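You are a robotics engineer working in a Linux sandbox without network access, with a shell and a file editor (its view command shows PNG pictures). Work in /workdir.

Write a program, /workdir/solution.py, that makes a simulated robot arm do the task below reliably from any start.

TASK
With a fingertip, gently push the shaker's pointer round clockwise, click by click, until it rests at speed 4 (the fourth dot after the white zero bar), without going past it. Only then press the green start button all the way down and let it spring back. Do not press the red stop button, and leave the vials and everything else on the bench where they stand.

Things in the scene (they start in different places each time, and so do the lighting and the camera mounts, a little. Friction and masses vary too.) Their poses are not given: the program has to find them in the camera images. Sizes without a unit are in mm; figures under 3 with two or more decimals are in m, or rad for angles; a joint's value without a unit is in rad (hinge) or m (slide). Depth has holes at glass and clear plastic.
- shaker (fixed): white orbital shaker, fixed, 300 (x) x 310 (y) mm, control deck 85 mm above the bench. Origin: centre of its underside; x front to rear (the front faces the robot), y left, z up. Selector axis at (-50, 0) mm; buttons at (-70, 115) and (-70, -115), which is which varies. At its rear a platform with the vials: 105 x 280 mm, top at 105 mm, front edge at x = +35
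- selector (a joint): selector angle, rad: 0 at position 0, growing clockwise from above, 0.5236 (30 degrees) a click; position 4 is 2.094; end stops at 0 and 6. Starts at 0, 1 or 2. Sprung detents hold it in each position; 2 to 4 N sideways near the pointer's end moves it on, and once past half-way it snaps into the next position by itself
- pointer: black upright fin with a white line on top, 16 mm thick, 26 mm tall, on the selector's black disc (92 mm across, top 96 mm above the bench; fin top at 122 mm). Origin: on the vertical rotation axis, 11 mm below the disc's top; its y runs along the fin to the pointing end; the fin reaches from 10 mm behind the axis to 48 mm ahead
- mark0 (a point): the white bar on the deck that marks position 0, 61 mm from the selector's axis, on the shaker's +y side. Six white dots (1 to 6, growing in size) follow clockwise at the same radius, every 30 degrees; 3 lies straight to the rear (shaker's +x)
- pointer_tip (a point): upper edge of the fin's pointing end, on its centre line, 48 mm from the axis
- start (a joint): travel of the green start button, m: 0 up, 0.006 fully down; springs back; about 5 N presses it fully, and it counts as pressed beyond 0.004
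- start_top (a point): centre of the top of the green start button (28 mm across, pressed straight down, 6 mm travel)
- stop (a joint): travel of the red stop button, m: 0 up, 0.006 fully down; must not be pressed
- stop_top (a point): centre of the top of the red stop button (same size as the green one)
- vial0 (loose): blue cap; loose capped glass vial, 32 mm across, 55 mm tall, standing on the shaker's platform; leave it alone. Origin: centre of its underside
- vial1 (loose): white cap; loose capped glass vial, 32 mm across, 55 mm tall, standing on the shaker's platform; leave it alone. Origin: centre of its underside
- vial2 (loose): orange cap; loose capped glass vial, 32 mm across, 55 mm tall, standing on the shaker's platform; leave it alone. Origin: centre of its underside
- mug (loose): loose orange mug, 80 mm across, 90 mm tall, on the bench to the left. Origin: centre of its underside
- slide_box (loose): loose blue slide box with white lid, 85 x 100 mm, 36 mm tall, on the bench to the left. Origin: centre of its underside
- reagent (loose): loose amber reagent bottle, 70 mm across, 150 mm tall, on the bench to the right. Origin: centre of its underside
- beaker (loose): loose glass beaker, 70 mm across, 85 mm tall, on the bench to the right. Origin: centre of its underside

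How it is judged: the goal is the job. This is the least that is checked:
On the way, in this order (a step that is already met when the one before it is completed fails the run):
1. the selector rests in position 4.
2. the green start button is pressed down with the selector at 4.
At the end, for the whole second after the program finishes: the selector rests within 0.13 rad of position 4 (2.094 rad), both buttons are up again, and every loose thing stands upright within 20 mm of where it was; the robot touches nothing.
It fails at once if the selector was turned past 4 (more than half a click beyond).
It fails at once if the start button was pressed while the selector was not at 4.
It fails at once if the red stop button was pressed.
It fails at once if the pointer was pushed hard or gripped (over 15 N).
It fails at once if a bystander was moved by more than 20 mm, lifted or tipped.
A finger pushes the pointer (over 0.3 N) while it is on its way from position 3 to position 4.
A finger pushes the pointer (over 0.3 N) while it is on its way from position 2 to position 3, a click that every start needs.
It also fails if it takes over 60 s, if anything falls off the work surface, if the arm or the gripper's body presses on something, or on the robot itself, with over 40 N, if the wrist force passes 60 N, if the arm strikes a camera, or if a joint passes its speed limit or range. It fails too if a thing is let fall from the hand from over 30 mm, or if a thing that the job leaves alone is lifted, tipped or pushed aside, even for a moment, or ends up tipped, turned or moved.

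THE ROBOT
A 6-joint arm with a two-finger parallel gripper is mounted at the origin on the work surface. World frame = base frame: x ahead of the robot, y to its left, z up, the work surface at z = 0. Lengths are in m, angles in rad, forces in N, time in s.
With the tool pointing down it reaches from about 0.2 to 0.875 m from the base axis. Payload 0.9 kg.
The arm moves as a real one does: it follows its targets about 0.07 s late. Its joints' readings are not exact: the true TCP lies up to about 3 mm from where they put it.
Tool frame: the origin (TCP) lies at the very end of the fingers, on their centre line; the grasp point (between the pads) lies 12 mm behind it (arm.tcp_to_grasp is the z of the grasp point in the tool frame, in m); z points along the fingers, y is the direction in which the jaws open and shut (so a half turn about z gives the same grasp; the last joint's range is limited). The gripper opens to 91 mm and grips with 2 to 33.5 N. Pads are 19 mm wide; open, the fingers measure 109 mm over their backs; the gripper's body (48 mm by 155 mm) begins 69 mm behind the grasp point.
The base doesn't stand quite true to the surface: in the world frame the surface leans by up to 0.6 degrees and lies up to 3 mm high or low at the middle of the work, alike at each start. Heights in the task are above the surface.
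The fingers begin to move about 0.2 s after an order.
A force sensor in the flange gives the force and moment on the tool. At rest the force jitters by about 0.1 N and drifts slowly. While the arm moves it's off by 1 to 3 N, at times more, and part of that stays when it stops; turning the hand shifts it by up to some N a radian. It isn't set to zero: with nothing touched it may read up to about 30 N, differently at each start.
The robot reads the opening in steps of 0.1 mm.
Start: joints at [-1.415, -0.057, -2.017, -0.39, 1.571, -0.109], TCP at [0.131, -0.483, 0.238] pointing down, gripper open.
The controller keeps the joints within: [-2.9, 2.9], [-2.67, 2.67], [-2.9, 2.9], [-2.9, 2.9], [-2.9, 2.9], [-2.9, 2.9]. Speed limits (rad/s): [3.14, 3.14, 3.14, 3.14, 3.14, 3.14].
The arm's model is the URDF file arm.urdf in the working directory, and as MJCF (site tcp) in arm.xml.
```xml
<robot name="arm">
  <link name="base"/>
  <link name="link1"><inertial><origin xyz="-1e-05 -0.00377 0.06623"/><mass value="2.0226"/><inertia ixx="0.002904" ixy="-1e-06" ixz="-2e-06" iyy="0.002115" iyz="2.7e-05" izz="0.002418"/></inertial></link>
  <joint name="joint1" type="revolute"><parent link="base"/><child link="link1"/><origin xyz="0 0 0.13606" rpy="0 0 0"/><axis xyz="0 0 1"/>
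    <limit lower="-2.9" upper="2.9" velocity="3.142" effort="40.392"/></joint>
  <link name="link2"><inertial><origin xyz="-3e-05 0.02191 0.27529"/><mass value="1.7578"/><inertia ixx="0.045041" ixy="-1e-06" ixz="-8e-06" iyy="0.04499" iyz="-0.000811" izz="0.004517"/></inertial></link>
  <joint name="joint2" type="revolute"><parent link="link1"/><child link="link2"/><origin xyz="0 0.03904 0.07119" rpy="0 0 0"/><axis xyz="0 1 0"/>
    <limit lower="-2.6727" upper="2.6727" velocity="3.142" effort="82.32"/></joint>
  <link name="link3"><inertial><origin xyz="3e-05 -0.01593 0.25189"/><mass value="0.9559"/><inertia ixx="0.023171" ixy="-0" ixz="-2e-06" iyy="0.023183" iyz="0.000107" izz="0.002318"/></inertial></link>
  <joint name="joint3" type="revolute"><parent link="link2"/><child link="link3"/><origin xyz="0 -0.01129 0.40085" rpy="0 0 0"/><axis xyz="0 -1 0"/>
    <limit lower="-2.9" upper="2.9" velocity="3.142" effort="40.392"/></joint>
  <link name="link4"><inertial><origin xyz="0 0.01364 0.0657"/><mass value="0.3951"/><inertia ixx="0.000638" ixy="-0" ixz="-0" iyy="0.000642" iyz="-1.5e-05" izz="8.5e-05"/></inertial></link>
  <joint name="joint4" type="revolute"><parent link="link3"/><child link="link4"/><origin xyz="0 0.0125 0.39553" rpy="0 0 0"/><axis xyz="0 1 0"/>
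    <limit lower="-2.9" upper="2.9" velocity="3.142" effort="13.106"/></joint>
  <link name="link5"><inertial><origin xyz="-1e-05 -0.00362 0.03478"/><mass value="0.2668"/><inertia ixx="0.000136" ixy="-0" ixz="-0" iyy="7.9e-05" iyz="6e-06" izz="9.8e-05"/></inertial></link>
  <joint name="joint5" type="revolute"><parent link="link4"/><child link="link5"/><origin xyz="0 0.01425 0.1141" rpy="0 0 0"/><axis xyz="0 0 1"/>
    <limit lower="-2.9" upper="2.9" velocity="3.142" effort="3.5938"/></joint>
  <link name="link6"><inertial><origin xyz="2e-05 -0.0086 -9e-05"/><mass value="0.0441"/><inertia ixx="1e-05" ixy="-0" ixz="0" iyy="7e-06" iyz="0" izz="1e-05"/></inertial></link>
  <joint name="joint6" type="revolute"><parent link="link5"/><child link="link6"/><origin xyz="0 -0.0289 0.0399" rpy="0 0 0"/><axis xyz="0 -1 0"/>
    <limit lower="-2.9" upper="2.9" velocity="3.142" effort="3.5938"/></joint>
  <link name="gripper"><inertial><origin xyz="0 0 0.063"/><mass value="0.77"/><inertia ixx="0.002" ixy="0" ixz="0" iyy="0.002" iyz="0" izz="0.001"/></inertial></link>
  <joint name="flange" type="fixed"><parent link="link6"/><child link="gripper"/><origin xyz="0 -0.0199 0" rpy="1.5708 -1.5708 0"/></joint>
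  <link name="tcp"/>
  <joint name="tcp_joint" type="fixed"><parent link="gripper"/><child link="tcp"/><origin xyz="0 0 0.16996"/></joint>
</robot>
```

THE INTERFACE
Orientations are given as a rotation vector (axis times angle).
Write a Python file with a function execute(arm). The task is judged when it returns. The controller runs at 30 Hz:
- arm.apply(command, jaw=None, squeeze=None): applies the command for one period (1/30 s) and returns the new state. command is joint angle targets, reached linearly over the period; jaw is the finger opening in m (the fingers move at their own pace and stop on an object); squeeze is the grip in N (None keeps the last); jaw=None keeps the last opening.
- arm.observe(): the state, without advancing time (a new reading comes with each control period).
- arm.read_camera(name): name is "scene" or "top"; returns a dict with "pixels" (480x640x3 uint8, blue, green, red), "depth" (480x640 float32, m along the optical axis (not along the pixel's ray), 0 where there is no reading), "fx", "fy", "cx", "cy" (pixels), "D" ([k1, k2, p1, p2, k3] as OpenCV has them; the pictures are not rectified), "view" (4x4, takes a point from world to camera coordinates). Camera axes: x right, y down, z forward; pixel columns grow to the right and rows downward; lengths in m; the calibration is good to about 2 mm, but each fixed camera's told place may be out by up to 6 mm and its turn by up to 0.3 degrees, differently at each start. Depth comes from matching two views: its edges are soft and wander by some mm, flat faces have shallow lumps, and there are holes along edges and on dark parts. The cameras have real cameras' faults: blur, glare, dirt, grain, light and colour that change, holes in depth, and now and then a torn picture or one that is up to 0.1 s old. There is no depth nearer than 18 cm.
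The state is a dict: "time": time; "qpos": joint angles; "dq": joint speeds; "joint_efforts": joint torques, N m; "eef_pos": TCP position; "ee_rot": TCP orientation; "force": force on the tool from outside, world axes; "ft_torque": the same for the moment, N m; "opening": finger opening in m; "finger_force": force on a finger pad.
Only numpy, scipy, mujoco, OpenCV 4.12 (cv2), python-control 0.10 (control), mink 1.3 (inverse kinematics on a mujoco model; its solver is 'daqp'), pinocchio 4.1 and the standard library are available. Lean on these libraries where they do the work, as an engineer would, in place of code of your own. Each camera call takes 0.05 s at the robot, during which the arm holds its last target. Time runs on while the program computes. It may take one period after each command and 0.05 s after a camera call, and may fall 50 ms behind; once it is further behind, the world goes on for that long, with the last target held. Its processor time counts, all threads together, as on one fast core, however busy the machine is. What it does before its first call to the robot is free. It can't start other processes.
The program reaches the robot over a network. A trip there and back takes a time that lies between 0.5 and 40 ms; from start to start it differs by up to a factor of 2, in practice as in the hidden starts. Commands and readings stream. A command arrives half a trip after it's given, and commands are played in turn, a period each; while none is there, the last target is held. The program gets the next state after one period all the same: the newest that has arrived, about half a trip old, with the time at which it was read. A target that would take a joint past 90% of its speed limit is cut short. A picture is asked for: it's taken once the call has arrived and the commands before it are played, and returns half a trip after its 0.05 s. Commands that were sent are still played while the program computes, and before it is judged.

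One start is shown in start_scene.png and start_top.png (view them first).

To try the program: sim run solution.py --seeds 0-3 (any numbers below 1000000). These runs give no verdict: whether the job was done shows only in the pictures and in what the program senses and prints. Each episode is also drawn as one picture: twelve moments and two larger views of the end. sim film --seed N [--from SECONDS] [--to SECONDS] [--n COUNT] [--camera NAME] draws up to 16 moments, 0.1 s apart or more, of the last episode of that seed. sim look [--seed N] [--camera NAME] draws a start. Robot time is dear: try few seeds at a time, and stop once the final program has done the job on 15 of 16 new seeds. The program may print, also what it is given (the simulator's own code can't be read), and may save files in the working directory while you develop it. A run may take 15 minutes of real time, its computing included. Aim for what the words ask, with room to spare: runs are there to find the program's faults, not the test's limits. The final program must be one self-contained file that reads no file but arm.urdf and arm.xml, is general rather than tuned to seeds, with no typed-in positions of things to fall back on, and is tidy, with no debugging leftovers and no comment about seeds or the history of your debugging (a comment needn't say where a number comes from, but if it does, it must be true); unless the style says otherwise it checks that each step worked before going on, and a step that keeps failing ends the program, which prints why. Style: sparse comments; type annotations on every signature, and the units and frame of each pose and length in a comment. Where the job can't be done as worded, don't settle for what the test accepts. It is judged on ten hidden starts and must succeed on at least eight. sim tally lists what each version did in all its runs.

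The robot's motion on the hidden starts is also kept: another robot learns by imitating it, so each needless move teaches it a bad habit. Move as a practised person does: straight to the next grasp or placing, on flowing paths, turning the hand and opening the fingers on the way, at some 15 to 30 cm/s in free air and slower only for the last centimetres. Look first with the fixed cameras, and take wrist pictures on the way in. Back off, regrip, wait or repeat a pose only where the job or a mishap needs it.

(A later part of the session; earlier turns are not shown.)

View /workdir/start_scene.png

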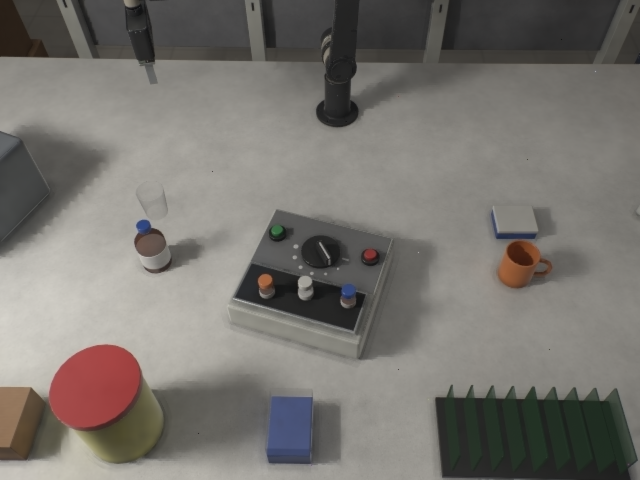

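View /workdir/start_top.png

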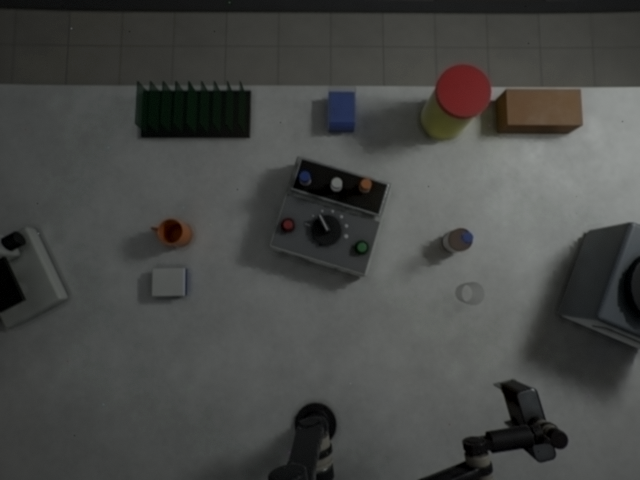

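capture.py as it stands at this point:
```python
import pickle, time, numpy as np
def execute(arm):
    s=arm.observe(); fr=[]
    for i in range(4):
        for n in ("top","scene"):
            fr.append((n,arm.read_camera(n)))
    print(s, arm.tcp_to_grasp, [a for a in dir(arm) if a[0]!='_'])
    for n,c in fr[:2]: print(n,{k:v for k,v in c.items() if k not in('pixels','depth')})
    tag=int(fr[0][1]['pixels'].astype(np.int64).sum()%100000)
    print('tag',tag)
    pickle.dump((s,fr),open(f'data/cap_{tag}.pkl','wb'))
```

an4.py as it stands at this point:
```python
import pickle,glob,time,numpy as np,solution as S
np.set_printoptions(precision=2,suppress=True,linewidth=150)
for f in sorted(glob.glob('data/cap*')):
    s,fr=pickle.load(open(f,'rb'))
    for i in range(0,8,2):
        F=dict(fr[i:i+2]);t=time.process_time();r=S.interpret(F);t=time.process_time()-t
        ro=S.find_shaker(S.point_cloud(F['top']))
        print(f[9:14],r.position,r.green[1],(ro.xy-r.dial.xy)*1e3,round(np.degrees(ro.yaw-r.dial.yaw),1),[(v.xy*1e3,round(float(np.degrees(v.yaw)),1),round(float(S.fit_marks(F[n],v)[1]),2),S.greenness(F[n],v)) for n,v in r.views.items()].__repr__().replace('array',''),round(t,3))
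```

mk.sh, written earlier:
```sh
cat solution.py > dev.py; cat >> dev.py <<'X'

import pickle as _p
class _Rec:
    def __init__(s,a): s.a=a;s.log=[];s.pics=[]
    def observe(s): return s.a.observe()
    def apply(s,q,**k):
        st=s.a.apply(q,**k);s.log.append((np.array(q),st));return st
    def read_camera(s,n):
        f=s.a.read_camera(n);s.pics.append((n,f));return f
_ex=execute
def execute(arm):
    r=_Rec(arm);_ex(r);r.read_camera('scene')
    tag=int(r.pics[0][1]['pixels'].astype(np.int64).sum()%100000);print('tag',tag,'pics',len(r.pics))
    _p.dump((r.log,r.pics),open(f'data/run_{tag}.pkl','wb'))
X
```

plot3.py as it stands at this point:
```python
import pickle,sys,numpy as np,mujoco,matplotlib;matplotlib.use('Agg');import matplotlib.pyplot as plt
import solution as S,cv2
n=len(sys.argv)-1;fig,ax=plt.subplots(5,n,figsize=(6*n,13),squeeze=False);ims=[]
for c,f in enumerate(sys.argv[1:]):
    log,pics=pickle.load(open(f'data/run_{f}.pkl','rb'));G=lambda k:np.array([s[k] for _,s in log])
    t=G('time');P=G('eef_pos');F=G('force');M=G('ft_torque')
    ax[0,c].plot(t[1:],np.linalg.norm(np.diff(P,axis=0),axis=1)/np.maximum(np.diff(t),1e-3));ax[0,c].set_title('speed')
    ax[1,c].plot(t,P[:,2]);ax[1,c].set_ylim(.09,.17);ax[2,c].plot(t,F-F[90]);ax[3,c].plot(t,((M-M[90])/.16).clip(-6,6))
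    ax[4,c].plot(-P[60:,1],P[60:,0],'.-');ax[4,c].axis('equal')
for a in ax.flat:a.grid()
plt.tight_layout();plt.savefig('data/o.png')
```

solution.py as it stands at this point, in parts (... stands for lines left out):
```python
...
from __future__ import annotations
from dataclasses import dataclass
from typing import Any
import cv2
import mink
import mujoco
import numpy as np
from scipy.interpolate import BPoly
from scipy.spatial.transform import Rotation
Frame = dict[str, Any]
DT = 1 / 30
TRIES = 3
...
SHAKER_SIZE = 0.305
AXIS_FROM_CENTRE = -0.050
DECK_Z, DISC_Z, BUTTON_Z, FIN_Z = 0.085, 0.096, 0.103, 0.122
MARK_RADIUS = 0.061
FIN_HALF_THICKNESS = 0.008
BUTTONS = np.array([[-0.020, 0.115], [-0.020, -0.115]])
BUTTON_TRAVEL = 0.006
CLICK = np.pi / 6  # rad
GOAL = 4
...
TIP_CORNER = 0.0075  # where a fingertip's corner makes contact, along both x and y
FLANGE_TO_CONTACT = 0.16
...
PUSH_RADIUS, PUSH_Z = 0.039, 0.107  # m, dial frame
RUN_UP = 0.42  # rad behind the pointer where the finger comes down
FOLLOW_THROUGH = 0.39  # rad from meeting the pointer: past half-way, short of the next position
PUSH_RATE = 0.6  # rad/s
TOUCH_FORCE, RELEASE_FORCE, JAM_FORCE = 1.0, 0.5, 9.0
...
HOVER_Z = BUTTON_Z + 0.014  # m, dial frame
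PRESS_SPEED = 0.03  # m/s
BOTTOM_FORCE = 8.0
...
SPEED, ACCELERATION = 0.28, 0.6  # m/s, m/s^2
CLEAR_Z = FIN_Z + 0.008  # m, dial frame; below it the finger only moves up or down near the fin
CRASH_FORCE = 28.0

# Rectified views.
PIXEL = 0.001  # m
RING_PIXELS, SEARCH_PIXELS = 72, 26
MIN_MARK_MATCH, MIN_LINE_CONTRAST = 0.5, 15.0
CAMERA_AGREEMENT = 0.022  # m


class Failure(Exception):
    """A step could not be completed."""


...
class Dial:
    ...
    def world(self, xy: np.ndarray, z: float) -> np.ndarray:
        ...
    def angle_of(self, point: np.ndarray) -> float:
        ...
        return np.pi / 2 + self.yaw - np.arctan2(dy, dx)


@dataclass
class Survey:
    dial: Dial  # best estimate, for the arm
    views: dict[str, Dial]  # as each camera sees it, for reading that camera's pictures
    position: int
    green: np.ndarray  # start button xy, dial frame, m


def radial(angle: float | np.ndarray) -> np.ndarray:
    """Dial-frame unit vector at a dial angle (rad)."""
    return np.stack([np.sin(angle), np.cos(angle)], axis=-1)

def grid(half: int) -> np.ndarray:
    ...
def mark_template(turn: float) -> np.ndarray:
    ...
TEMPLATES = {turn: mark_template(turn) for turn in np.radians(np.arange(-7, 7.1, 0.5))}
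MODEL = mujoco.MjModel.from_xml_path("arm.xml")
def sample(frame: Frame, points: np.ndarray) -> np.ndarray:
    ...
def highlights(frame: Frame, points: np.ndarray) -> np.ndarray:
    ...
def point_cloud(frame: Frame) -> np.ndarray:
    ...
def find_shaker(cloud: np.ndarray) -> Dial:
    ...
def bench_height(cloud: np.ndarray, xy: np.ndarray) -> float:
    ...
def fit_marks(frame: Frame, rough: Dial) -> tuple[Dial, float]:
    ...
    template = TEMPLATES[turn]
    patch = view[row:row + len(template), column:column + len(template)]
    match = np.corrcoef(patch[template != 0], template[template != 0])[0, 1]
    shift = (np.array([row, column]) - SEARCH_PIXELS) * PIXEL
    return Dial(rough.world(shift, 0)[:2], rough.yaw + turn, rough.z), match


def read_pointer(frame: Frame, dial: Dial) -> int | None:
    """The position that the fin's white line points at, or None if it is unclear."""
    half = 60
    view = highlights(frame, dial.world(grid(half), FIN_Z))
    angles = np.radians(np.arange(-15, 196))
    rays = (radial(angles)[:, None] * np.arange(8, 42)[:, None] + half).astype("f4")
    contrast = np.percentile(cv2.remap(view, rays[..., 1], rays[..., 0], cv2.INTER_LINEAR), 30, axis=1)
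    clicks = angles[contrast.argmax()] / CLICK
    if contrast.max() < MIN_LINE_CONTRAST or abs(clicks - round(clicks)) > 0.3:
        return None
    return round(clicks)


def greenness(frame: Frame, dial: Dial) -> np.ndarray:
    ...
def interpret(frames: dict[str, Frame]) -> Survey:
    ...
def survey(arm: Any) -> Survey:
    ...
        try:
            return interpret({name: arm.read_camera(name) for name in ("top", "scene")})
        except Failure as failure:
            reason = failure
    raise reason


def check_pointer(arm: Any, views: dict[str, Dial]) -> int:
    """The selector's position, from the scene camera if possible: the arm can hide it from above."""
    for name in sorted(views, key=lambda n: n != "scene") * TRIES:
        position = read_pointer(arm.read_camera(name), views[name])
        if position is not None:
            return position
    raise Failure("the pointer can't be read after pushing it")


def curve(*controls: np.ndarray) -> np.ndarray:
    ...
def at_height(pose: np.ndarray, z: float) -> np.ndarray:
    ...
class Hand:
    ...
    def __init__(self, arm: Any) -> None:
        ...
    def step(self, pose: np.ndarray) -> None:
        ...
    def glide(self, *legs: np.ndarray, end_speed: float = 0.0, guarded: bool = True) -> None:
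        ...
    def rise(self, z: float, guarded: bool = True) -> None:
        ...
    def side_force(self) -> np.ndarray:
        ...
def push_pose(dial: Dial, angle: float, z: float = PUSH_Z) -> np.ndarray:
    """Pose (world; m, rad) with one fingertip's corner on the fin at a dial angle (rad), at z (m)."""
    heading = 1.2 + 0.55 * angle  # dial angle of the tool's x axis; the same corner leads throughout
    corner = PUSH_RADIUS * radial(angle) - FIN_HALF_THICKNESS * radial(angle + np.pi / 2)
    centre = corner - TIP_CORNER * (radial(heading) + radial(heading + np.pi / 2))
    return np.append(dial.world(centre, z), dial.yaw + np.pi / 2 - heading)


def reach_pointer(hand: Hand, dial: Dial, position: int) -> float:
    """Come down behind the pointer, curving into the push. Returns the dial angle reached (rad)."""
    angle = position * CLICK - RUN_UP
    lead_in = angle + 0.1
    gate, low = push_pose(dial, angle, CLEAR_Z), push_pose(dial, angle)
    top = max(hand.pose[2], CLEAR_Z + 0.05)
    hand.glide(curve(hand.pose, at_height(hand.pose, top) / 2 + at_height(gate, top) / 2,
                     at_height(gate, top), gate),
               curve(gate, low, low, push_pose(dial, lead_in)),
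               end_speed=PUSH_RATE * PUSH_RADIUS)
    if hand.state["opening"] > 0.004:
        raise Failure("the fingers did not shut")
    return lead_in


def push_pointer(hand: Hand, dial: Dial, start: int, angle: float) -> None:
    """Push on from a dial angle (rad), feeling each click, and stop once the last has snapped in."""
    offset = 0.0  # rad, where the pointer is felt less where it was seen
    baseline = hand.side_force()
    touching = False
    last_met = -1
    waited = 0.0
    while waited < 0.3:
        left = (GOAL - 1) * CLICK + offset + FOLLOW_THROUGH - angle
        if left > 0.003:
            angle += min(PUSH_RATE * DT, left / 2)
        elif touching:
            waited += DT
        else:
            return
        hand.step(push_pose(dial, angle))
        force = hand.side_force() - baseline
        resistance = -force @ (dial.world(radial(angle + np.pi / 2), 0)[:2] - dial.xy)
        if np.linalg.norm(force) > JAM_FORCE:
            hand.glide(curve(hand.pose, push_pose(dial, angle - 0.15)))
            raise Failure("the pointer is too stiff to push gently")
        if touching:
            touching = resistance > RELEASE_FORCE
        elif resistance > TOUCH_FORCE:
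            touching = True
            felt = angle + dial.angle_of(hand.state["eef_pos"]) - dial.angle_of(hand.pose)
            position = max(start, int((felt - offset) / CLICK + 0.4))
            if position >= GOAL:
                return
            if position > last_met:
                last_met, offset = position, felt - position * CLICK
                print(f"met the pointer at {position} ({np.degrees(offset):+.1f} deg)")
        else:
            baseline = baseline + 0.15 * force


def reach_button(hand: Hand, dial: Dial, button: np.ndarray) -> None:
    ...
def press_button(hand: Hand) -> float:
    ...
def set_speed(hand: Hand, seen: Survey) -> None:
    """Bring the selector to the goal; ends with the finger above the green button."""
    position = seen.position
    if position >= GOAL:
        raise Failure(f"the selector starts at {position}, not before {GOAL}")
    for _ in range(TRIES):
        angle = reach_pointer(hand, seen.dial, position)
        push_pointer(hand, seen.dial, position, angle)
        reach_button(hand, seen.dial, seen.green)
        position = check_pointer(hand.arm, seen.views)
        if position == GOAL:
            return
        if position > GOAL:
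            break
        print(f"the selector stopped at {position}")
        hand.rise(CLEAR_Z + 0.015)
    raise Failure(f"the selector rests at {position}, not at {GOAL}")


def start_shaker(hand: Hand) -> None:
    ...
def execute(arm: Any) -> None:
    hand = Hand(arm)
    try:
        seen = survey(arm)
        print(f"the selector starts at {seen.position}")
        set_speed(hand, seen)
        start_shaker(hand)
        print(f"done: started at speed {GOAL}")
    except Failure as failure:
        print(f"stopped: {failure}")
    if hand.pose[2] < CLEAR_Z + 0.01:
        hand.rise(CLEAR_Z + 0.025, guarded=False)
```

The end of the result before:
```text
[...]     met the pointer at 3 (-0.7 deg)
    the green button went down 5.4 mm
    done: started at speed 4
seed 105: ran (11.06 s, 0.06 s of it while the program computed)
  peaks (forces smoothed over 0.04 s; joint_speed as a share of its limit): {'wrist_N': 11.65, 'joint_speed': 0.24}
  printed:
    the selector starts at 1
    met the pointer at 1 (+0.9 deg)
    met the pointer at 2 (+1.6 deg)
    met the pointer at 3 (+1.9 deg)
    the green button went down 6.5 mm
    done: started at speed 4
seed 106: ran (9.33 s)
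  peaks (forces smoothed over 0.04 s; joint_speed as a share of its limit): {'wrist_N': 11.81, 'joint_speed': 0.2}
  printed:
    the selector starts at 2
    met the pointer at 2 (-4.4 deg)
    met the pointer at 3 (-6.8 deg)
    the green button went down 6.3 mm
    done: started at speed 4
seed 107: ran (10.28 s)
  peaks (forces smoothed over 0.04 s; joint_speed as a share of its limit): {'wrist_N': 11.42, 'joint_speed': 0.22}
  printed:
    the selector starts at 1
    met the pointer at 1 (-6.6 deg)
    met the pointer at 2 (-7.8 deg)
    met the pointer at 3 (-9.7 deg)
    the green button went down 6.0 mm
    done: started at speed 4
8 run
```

```bash
cd /workdir; sim run solution.py --seeds 108-115 | grep -v drawn; sim tally; python3 - <<'E'
import cv2,glob,numpy as np
t=[]
for s in range(100,116):
    im=cv2.imread(glob.glob(f'pics/film_*_{s}.png')[0])[675:,600:][130:370,150:450]
    im=cv2.resize(cv2.convertScaleAbs(im,alpha=170/np.median(im)),None,fx=1.5,fy=1.5,interpolation=cv2.INTER_CUBIC);cv2.putText(im,str(s),(5,20),0,.7,(0,0,255),2);t.append(im)
cv2.imwrite('data/o.png',np.vstack([np.hstack(t[i:i+4]) for i in range(0,16,4)]))
E
```

View /workdir/data/o.png

```text
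seed 108: ran (11.34 s)
  peaks (forces smoothed over 0.04 s; joint_speed as a share of its limit): {'wrist_N': 12.03, 'joint_speed': 0.23}
  printed:
    the selector starts at 0
    met the pointer at 0 (+6.3 deg)
    met the pointer at 1 (+3.5 deg)
    met the pointer at 2 (-0.9 deg)
    met the pointer at 3 (-5.4 deg)
    the green button went down 5.9 mm
    done: started at speed 4
seed 109: ran (2.14 s, 0.05 s of it while the program computed)
  peaks (forces smoothed over 0.04 s; joint_speed as a share of its limit): {'wrist_N': 0.01, 'joint_speed': 0.0}
  printed:
    stopped: the pointer can't be read
seed 110: ran (9.75 s)
  peaks (forces smoothed over 0.04 s; joint_speed as a share of its limit): {'wrist_N': 11.91, 'joint_speed': 0.22}
  printed:
    the selector starts at 2
    met the pointer at 2 (+2.9 deg)
    met the pointer at 3 (-1.4 deg)
    the green button went down 6.1 mm
    done: started at speed 4
seed 111: ran (10.07 s)
  peaks (forces smoothed over 0.04 s; joint_speed as a share of its limit): {'wrist_N': 12.4, 'joint_speed': 0.22}
  printed:
    the selector starts at 1
    met the pointer at 1 (-0.8 deg)
    met the pointer at 2 (-4.5 deg)
    met the pointer at 3 (-6.2 deg)
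    the green button went down 6.5 mm
    done: started at speed 4
seed 112: ran (10.0 s, 0.07 s of it while the program computed)
  peaks (forces smoothed over 0.04 s; joint_speed as a share of its limit): {'wrist_N': 11.46, 'joint_speed': 0.24}
  printed:
    the selector starts at 2
    met the pointer at 2 (-2.6 deg)
    met the pointer at 3 (+0.2 deg)
    the green button went down 6.3 mm
    done: started at speed 4
seed 113: ran (10.98 s)
  peaks (forces smoothed over 0.04 s; joint_speed as a share of its limit): {'wrist_N': 12.12, 'joint_speed': 0.22}
  printed:
    the selector starts at 0
    met the pointer at 0 (-0.8 deg)
    met the pointer at 1 (-0.8 deg)
    met the pointer at 2 (+0.1 deg)
    met the pointer at 3 (-0.8 deg)
    the green button went down 6.8 mm
    done: started at speed 4
seed 114: ran (11.23 s, 0.07 s of it while the program computed)
  peaks (forces smoothed over 0.04 s; joint_speed as a share of its limit): {'wrist_N': 12.14, 'joint_speed': 0.21}
  printed:
    the selector starts at 0
    met the pointer at 0 (+5.1 deg)
    met the pointer at 1 (+3.8 deg)
    met the pointer at 2 (+1.3 deg)
    met the pointer at 3 (-1.8 deg)
    the green button went down 6.9 mm
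    done: started at speed 4
seed 115: ran (11.2 s)
  peaks (forces smoothed over 0.04 s; joint_speed as a share of its limit): {'wrist_N': 12.58, 'joint_speed': 0.22}
  printed:
    the selector starts at 0
    met the pointer at 0 (+0.8 deg)
    met the pointer at 1 (-2.8 deg)
    met the pointer at 2 (-4.9 deg)
    met the pointer at 3 (-7.3 deg)
    the green button went down 5.8 mm
    done: started at speed 4
8 run
version 1, capture.py: 6 runs, on seeds 0-5; peak wrist force 0 N, highest fall 0 mm, largest shift of a thing to be left alone 0 mm
version 2, exp1.py: 2 runs, on seeds 3-4; peak wrist force 23 N, highest fall 0 mm, largest shift of a thing to be left alone 0 mm
version 3, dev.py: 3 runs, on seeds 0-2; peak wrist force 14 N, highest fall 0 mm, largest shift of a thing to be left alone 0 mm
version 4, fault.py: 1 runs, on seeds 3; peak wrist force 12 N, highest fall 0 mm, largest shift of a thing to be left alone 0 mm
version 5, dev.py: 2 runs, on seeds 4-5; peak wrist force 12 N, highest fall 0 mm, largest shift of a thing to be left alone 0 mm
version 6, solution.py as it stands: 16 runs, on seeds 100-115; peak wrist force 13 N, highest fall 0 mm, largest shift of a thing to be left alone 0 mm
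Traceback (most recent call last):
  File "<stdin>", line 4, in <module>
IndexError: list index out of range
```

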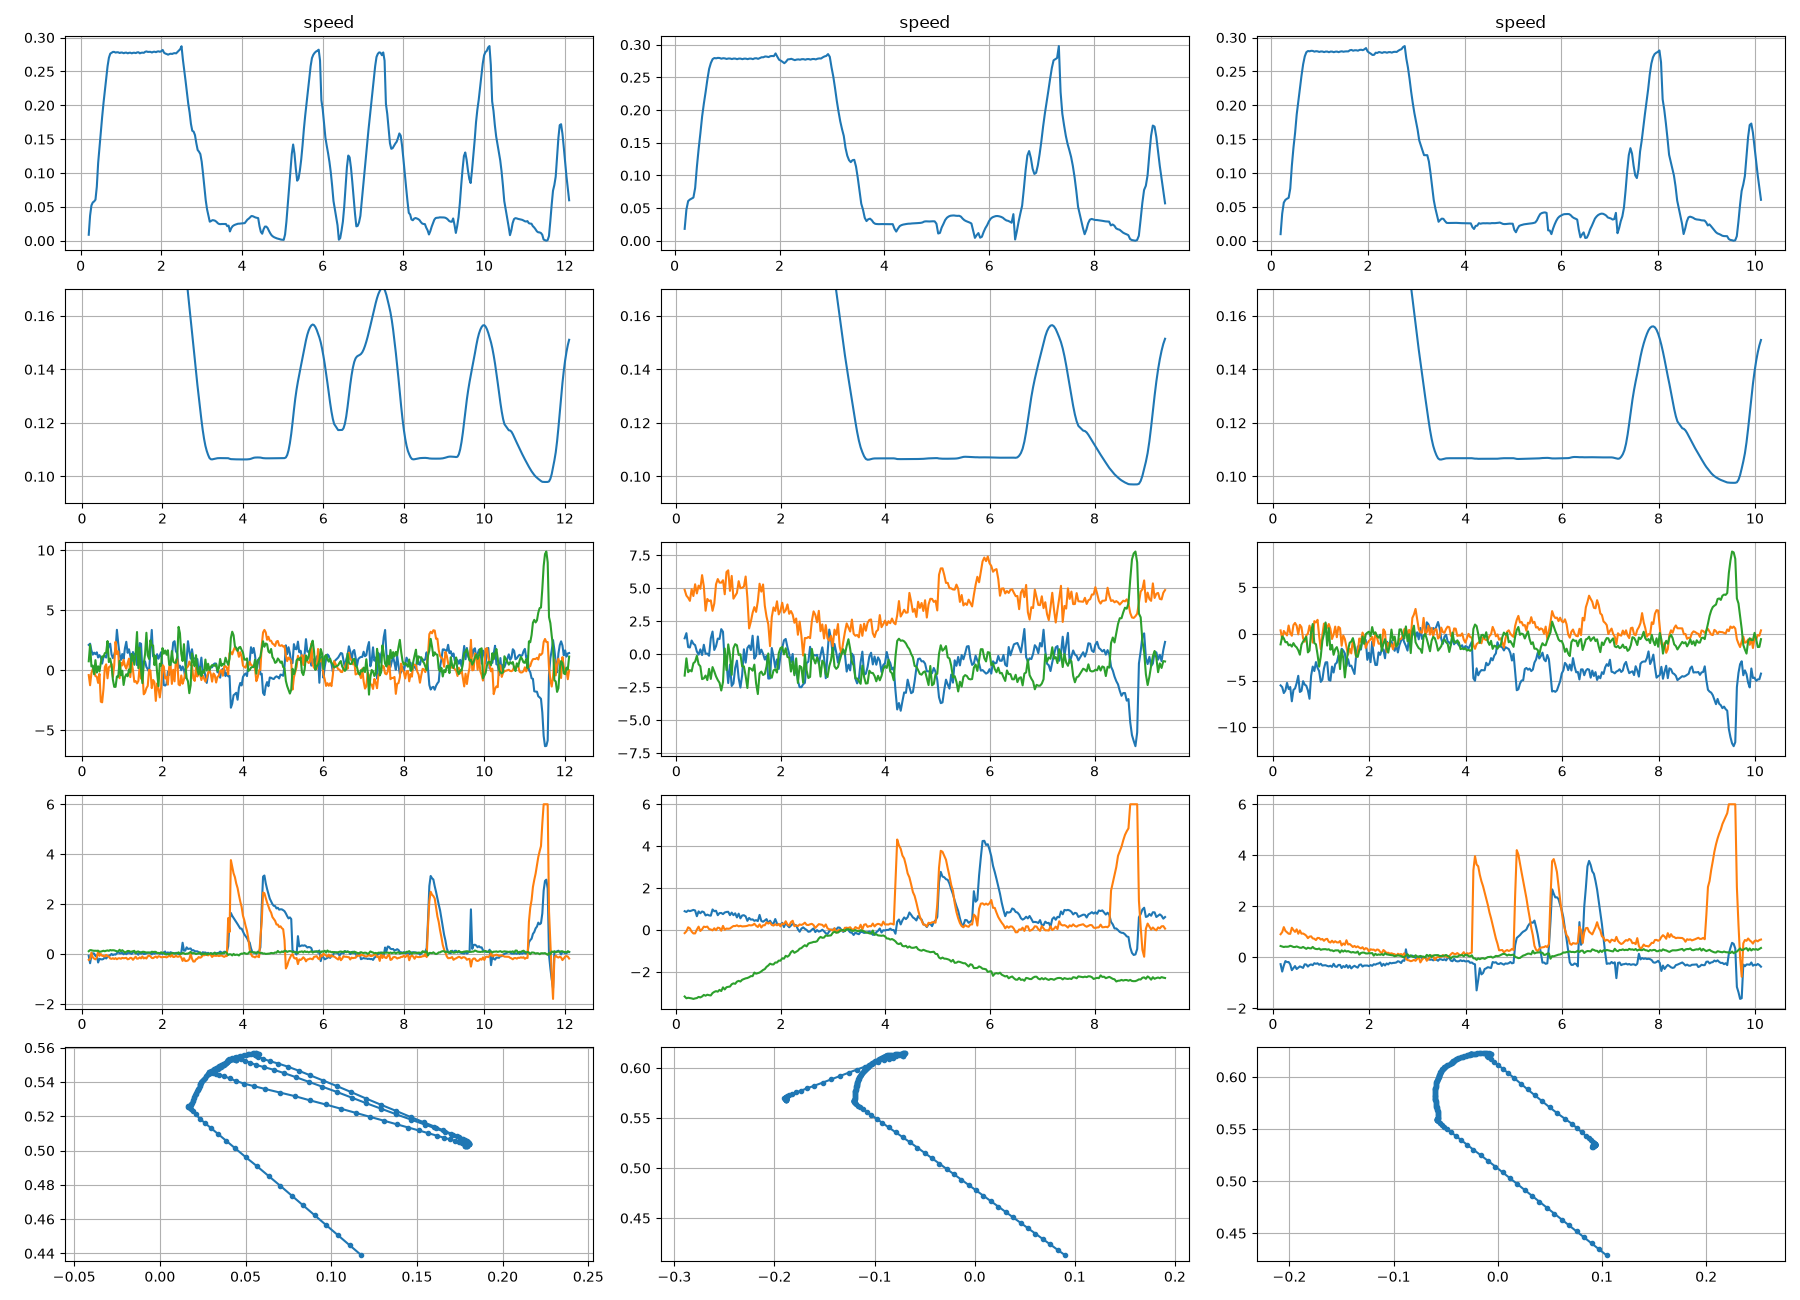

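```bash
cd /workdir; ls pics; sim run capture.py --seeds 109 | grep tag; cat > an5.py <<'E'
import pickle,glob,os,numpy as np,solution as S,cv2
s,fr=pickle.load(open(max(glob.glob('data/cap*'),key=os.path.getmtime),'rb'));F=dict(fr[:2])
ro=S.find_shaker(S.point_cloud(F['top']));print(ro);rows=[]
for n,f in F.items():
    v,m=S.fit_marks(f,S.Dial(ro.xy,ro.yaw,S.bench_height(S.point_cloud(f),ro.xy)));print(n,v,m,S.read_pointer(f,v))
    P=v.world(S.grid(300)/3,S.FIN_Z);a=S.sample(f,P)
    h=cv2.resize(S.highlights(f,v.world(S.grid(100),S.FIN_Z)),(601,601))
    rows.append(np.hstack([cv2.convertScaleAbs(a,alpha=1.5)[::-1,::-1],cv2.cvtColor(cv2.convertScaleAbs(h,alpha=3),8)[::-1,::-1],cv2.resize(f['pixels'],(801,601))]))
cv2.imwrite('data/o.png',np.vstack(rows))
E
python3 an5.py
```

View /workdir/data/o.png

```text
film_11_0.png
film_11_1.png
film_11_2.png
film_12_3.png
film_14_4.png
film_14_5.png
film_22_100.png
film_22_101.png
film_22_102.png
film_22_103.png
film_22_104.png
film_22_105.png
film_22_106.png
film_22_107.png
film_30_108.png
film_30_110.png
film_30_111.png
film_30_112.png
film_30_113.png
film_30_114.png
film_30_115.png
film_8_3.png
film_8_4.png
part_0_4.png
    tag 16097
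Dial(xy=array([0.55218665, 0.07049444]), yaw=np.float64(-0.08494245507445883), z=0.0)
top Dial(xy=array([0.55119025, 0.07057928]), yaw=np.float64(-0.10239574759440212), z=np.float64(-0.003397865877471756)) 0.8291932566157016 None
scene Dial(xy=array([0.55163614, 0.08760283]), yaw=np.float64(-0.10239574759440212), z=np.float64(-0.0036913024284465933)) 0.8530947132864558 None
```

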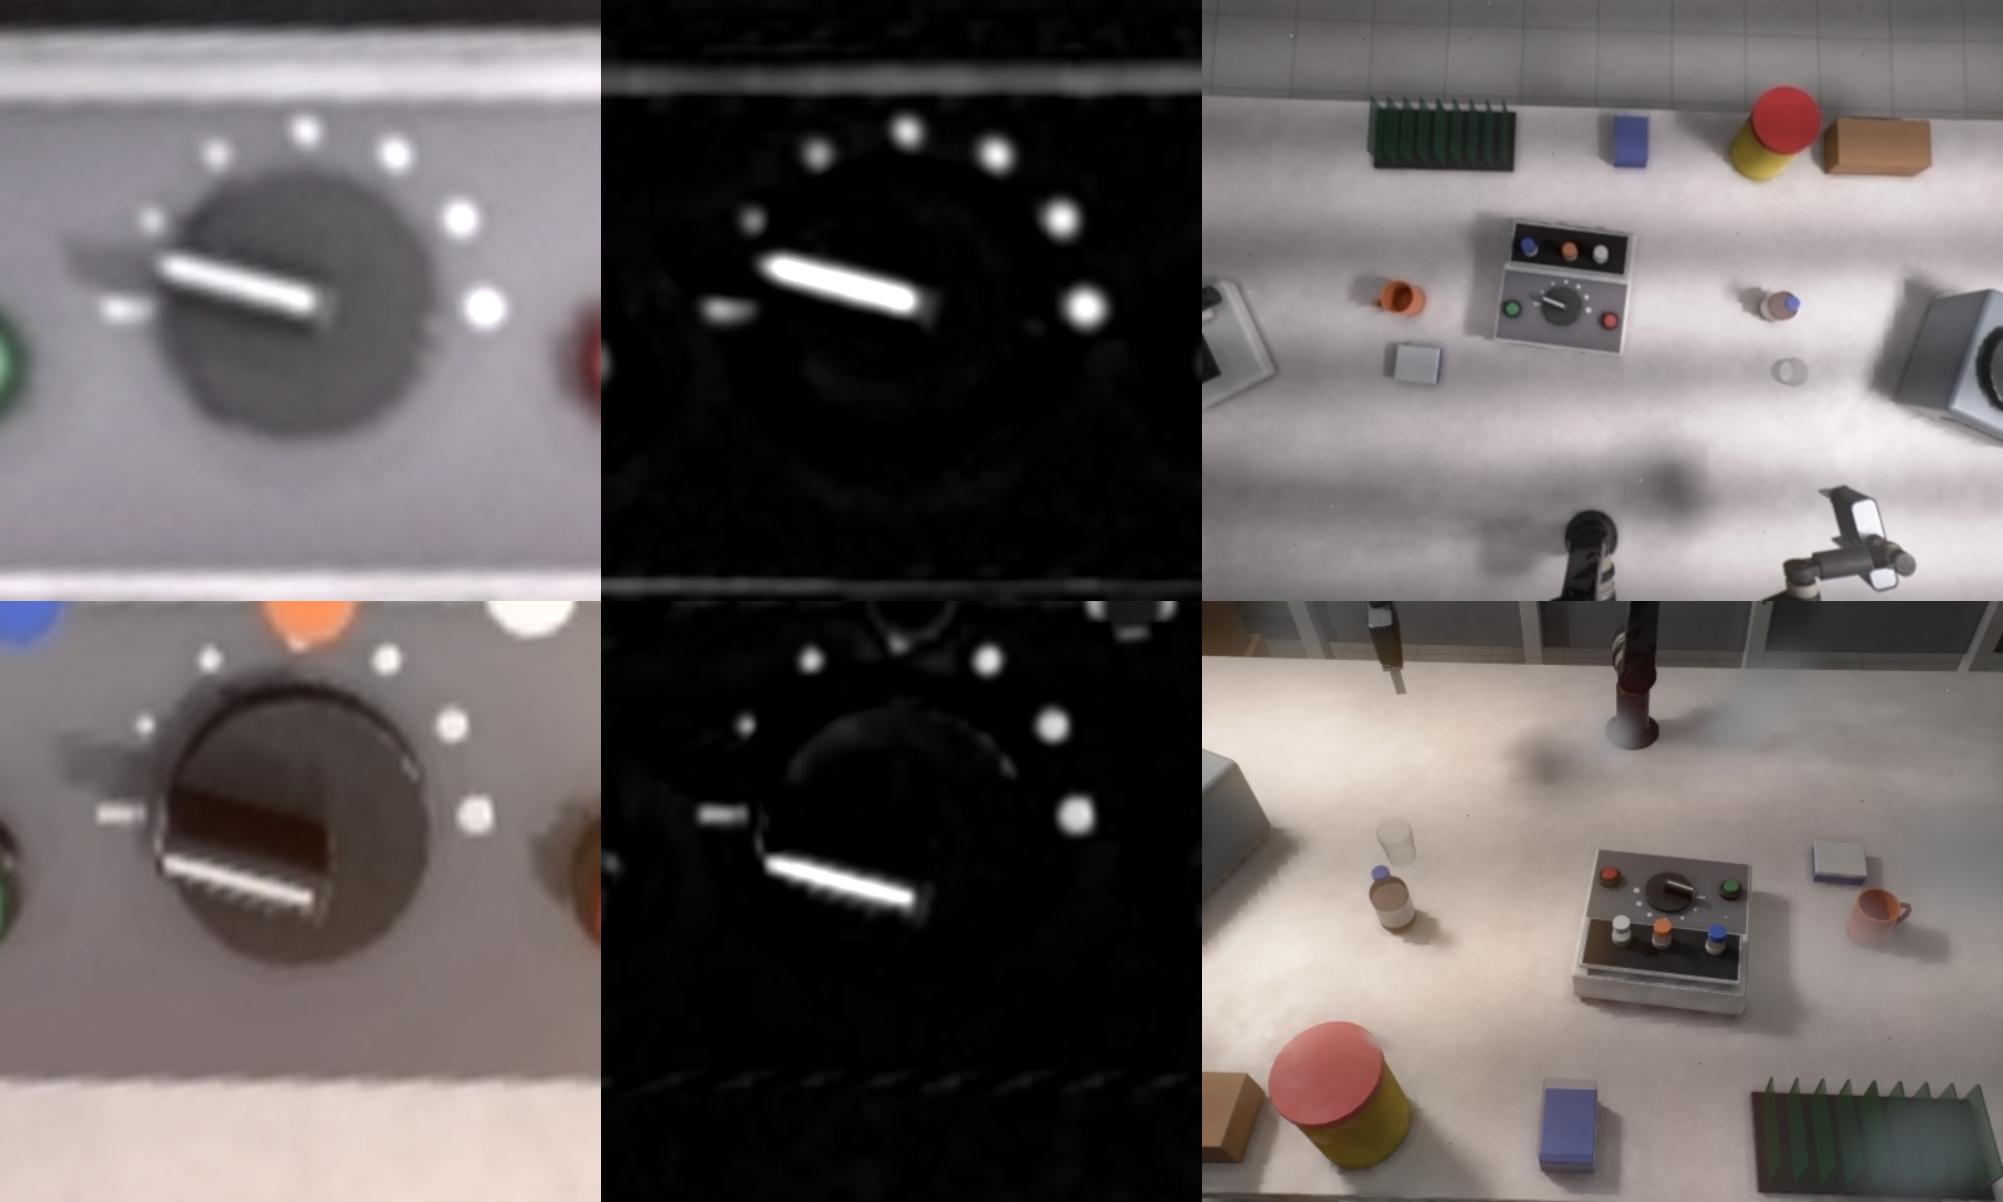

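```bash
cd /workdir; python3 - <<'E'
s=open('solution.py').read()
def r(a,b):
    global s
    assert s.count(a)==1,a
    s=s.replace(a,b)
r("CAMERA_AGREEMENT = 0.022","CAMERA_AGREEMENT = 0.028")
r("    position: int\n    green","    position: float  # clicks from zero\n    green")
r('''-> int | None:
    """The position that the fin's white line points at, or None if it is unclear."""''','''-> float | None:
    """The fin's position to half a click (it can rest between two detents), or None if unclear."""''')
r('''    clicks = angles[contrast.argmax()] / CLICK
    if contrast.max() < MIN_LINE_CONTRAST or abs(clicks - round(clicks)) > 0.3:
        return None
    return round(clicks)
''','''    if contrast.max() < MIN_LINE_CONTRAST:
        return None
    return round(2 * angles[contrast.argmax()] / CLICK) / 2
''')
r("views: dict[str, Dial]) -> int:","views: dict[str, Dial]) -> float:")
r("dial: Dial, position: int) -> float:","dial: Dial, position: float) -> float:")
r("angle = position * CLICK - RUN_UP","angle = int(position) * CLICK - RUN_UP")
r("start: int, angle","start: float, angle")
r("    last_met = -1\n","""    # From between two detents the first contacts are ambiguous, so they don't set the offset.
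    last_met = -1 if start == int(start) else int(start) + 1
""")
r("max(start, int(","max(int(start), int(")
s=s.replace("{position}, not","{position:g}, not").replace("stopped at {position}","stopped at {position:g}").replace("{seen.position}","{seen.position:g}")
open('solution.py','w').write(s)
E
python3 an4.py | cut -c1-16 | uniq -c; sim run solution.py --seeds 109 | grep -v drawn;  sim run solution.py --seeds 200-207 | grep -v drawn
```

```text
      4 16097 0.5 0.115 
      4 68401 2.0 -0.115
      4 76112 1.0 0.115 
      4 8026. 1.0 -0.115
      4 87477 1.0 -0.115
      4 90487 0.0 -0.115
      4 93599 2.0 -0.115
seed 109: ran (11.54 s)
  peaks (forces smoothed over 0.04 s; joint_speed as a share of its limit): {'wrist_N': 11.59, 'joint_speed': 0.24}
  printed:
    the selector starts at 0.5
    met the pointer at 2 (-1.1 deg)
    met the pointer at 3 (-4.0 deg)
    the green button went down 6.2 mm
    done: started at speed 4
1 run
seed 200: ran (9.7 s)
  peaks (forces smoothed over 0.04 s; joint_speed as a share of its limit): {'wrist_N': 11.91, 'joint_speed': 0.22}
  printed:
    the selector starts at 2
    met the pointer at 2 (-4.9 deg)
    met the pointer at 3 (-7.0 deg)
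    the green button went down 6.3 mm
    done: started at speed 4
seed 201: ran (10.79 s, 0.05 s of it while the program computed)
  peaks (forces smoothed over 0.04 s; joint_speed as a share of its limit): {'wrist_N': 11.74, 'joint_speed': 0.22}
  printed:
    the selector starts at 1
    met the pointer at 1 (+0.2 deg)
    met the pointer at 2 (+1.6 deg)
    met the pointer at 3 (+1.6 deg)
    the green button went down 6.4 mm
    done: started at speed 4
seed 202: ran (11.23 s, 0.05 s of it while the program computed)
  peaks (forces smoothed over 0.04 s; joint_speed as a share of its limit): {'wrist_N': 11.66, 'joint_speed': 0.23}
  printed:
    the selector starts at 0
    met the pointer at 0 (-2.6 deg)
    met the pointer at 1 (-4.4 deg)
    met the pointer at 2 (-5.1 deg)
    met the pointer at 3 (-6.0 deg)
    the green button went down 6.8 mm
    done: started at speed 4
seed 203: ran (9.82 s, 0.06 s of it while the program computed)
  peaks (forces smoothed over 0.04 s; joint_speed as a share of its limit): {'wrist_N': 11.44, 'joint_speed': 0.21}
  printed:
    the selector starts at 2
    met the pointer at 2 (+0.4 deg)
    met the pointer at 3 (+1.2 deg)
    the green button went down 6.2 mm
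    done: started at speed 4
seed 204: ran (9.87 s, 0.06 s of it while the program computed)
  peaks (forces smoothed over 0.04 s; joint_speed as a share of its limit): {'wrist_N': 12.61, 'joint_speed': 0.23}
  printed:
    the selector starts at 2
    met the pointer at 2 (-4.9 deg)
    met the pointer at 3 (-4.9 deg)
    the green button went down 6.3 mm
    done: started at speed 4
seed 205: ran (11.4 s, 0.05 s of it while the program computed)
  peaks (forces smoothed over 0.04 s; joint_speed as a share of its limit): {'wrist_N': 11.56, 'joint_speed': 0.21}
  printed:
    the selector starts at 0
    met the pointer at 0 (+0.8 deg)
    met the pointer at 1 (+1.8 deg)
    met the pointer at 2 (+0.9 deg)
    met the pointer at 3 (-0.9 deg)
    the green button went down 6.4 mm
    done: started at speed 4
seed 206: ran (10.56 s, 0.05 s of it while the program computed)
  peaks (forces smoothed over 0.04 s; joint_speed as a share of its limit): {'wrist_N': 12.26, 'joint_speed': 0.22}
  printed:
    the selector starts at 1
    met the pointer at 1 (+3.3 deg)
    met the pointer at 2 (+1.5 deg)
    met the pointer at 3 (-1.0 deg)
    the green button went down 6.0 mm
    done: started at speed 4
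seed 207: ran (10.44 s)
  peaks (forces smoothed over 0.04 s; joint_speed as a share of its limit): {'wrist_N': 12.92, 'joint_speed': 0.23}
  printed:
    the selector starts at 1
    met the pointer at 1 (+7.8 deg)
    met the pointer at 2 (+3.8 deg)
    met the pointer at 3 (-1.8 deg)
    the green button went down 6.5 mm
    done: started at speed 4
8 run
```

```bash
cd /workdir; sim run solution.py --seeds 208-215 | grep -v drawn; sim tally | tail -2; python3 - <<'E'
import cv2,glob,numpy as np
t=[]
for s in range(200,216):
    g=glob.glob(f'pics/film_*_{s}.png')
    im=cv2.imread(g[0])[675:,600:][130:370,150:450] if g else np.ones((240,300,3),'u1')
    im=cv2.resize(cv2.convertScaleAbs(im,alpha=170/np.median(im)),None,fx=1.6,fy=1.6,interpolation=cv2.INTER_CUBIC);cv2.putText(im,str(s),(5,20),0,.7,(0,0,255),2);t.append(im)
cv2.imwrite('data/ends.png',np.vstack([np.hstack(t[i:i+4]) for i in range(0,16,4)]))
E
```

View /workdir/data/ends.png

```text
seed 208: ran (9.98 s, 0.08 s of it while the program computed)
  peaks (forces smoothed over 0.04 s; joint_speed as a share of its limit): {'wrist_N': 11.57, 'joint_speed': 0.22}
  printed:
    the selector starts at 2
    met the pointer at 2 (-1.3 deg)
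    met the pointer at 3 (-1.4 deg)
    the green button went down 6.2 mm
    done: started at speed 4
seed 209: ran (9.62 s, 0.05 s of it while the program computed)
  peaks (forces smoothed over 0.04 s; joint_speed as a share of its limit): {'wrist_N': 12.82, 'joint_speed': 0.23}
  printed:
    the selector starts at 2
    met the pointer at 2 (-4.3 deg)
    met the pointer at 3 (-6.0 deg)
    the green button went down 6.0 mm
    done: started at speed 4
seed 210: ran (9.73 s, 0.06 s of it while the program computed)
  peaks (forces smoothed over 0.04 s; joint_speed as a share of its limit): {'wrist_N': 12.09, 'joint_speed': 0.22}
  printed:
    the selector starts at 2
    met the pointer at 2 (-5.7 deg)
    met the pointer at 3 (-8.5 deg)
    the green button went down 6.9 mm
    done: started at speed 4
seed 211: ran (10.28 s)
  peaks (forces smoothed over 0.04 s; joint_speed as a share of its limit): {'wrist_N': 12.99, 'joint_speed': 0.22}
  printed:
    the selector starts at 1
    met the pointer at 1 (+5.0 deg)
    met the pointer at 2 (+0.2 deg)
    met the pointer at 3 (-7.0 deg)
    the green button went down 6.0 mm
    done: started at speed 4
seed 212: ran (9.61 s)
  peaks (forces smoothed over 0.04 s; joint_speed as a share of its limit): {'wrist_N': 11.6, 'joint_speed': 0.21}
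  printed:
    the selector starts at 2
    met the pointer at 2 (-0.5 deg)
    met the pointer at 3 (-1.6 deg)
    the green button went down 6.3 mm
    done: started at speed 4
seed 213: ran (9.9 s)
  peaks (forces smoothed over 0.04 s; joint_speed as a share of its limit): {'wrist_N': 11.17, 'joint_speed': 0.23}
  printed:
    the selector starts at 2
    met the pointer at 2 (+1.8 deg)
    met the pointer at 3 (-1.1 deg)
    the green button went down 7.0 mm
    done: started at speed 4
seed 214: ran (10.35 s, 0.07 s of it while the program computed)
  peaks (forces smoothed over 0.04 s; joint_speed as a share of its limit): {'wrist_N': 12.63, 'joint_speed': 0.23}
  printed:
    the selector starts at 1
    met the pointer at 1 (+0.3 deg)
    met the pointer at 2 (-1.9 deg)
    met the pointer at 3 (-4.0 deg)
    the green button went down 6.6 mm
    done: started at speed 4
seed 215: ran (9.6 s)
  peaks (forces smoothed over 0.04 s; joint_speed as a share of its limit): {'wrist_N': 13.75, 'joint_speed': 0.2}
  printed:
    the selector starts at 2
    met the pointer at 2 (+4.7 deg)
    met the pointer at 3 (+6.2 deg)
    the green button went down 6.0 mm
    done: started at speed 4
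8 run
version 6, solution.py: 16 runs, on seeds 100-115; peak wrist force 13 N, highest fall 0 mm, largest shift of a thing to be left alone 0 mm
version 7, solution.py as it stands: 17 runs, on seeds 109,200-215; peak wrist force 14 N, highest fall 0 mm, largest shift of a thing to be left alone 0 mm
```

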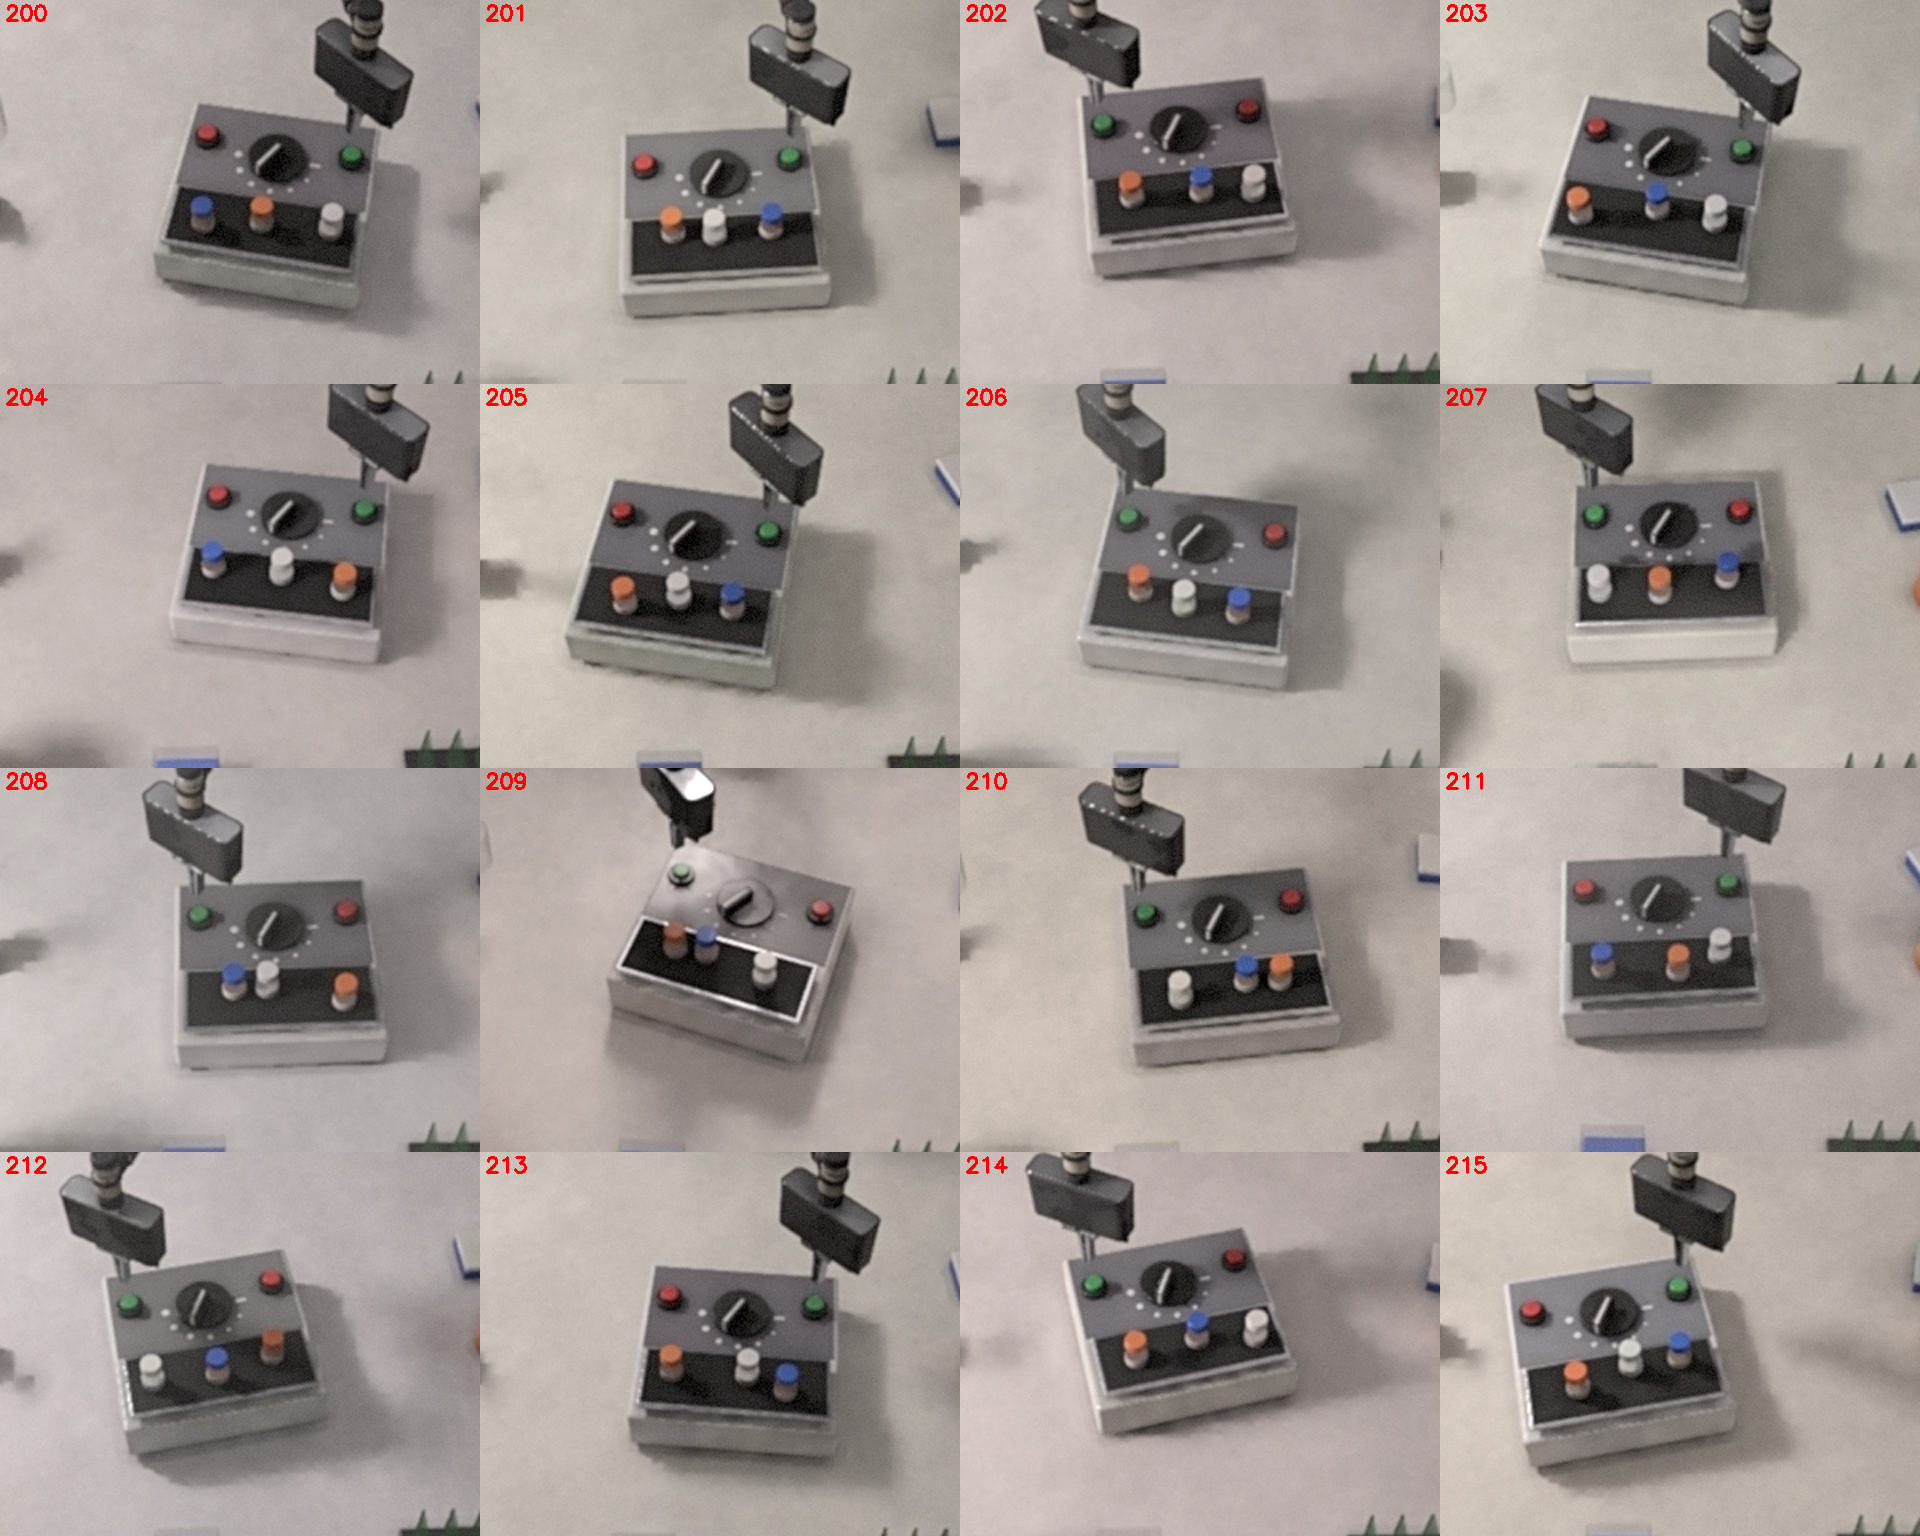

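```bash
cd /workdir; rm -rf an[1-5].py build.py capture.py dev.py exp1.py exp1_body.py fault.py head.py mk.sh ortho.py percep.py plot[1-3].py vis.py data __pycache__; ls; grep -niE "seed|debug|pickle|open\(" solution.py; sim tally | tail -1
```

```text
arm.urdf
arm.xml
pics
solution.py
start_scene.png
start_top.png
version 7, solution.py as it stands: 17 runs, on seeds 109,200-215; peak wrist force 14 N, highest fall 0 mm, largest shift of a thing to be left alone 0 mm
```

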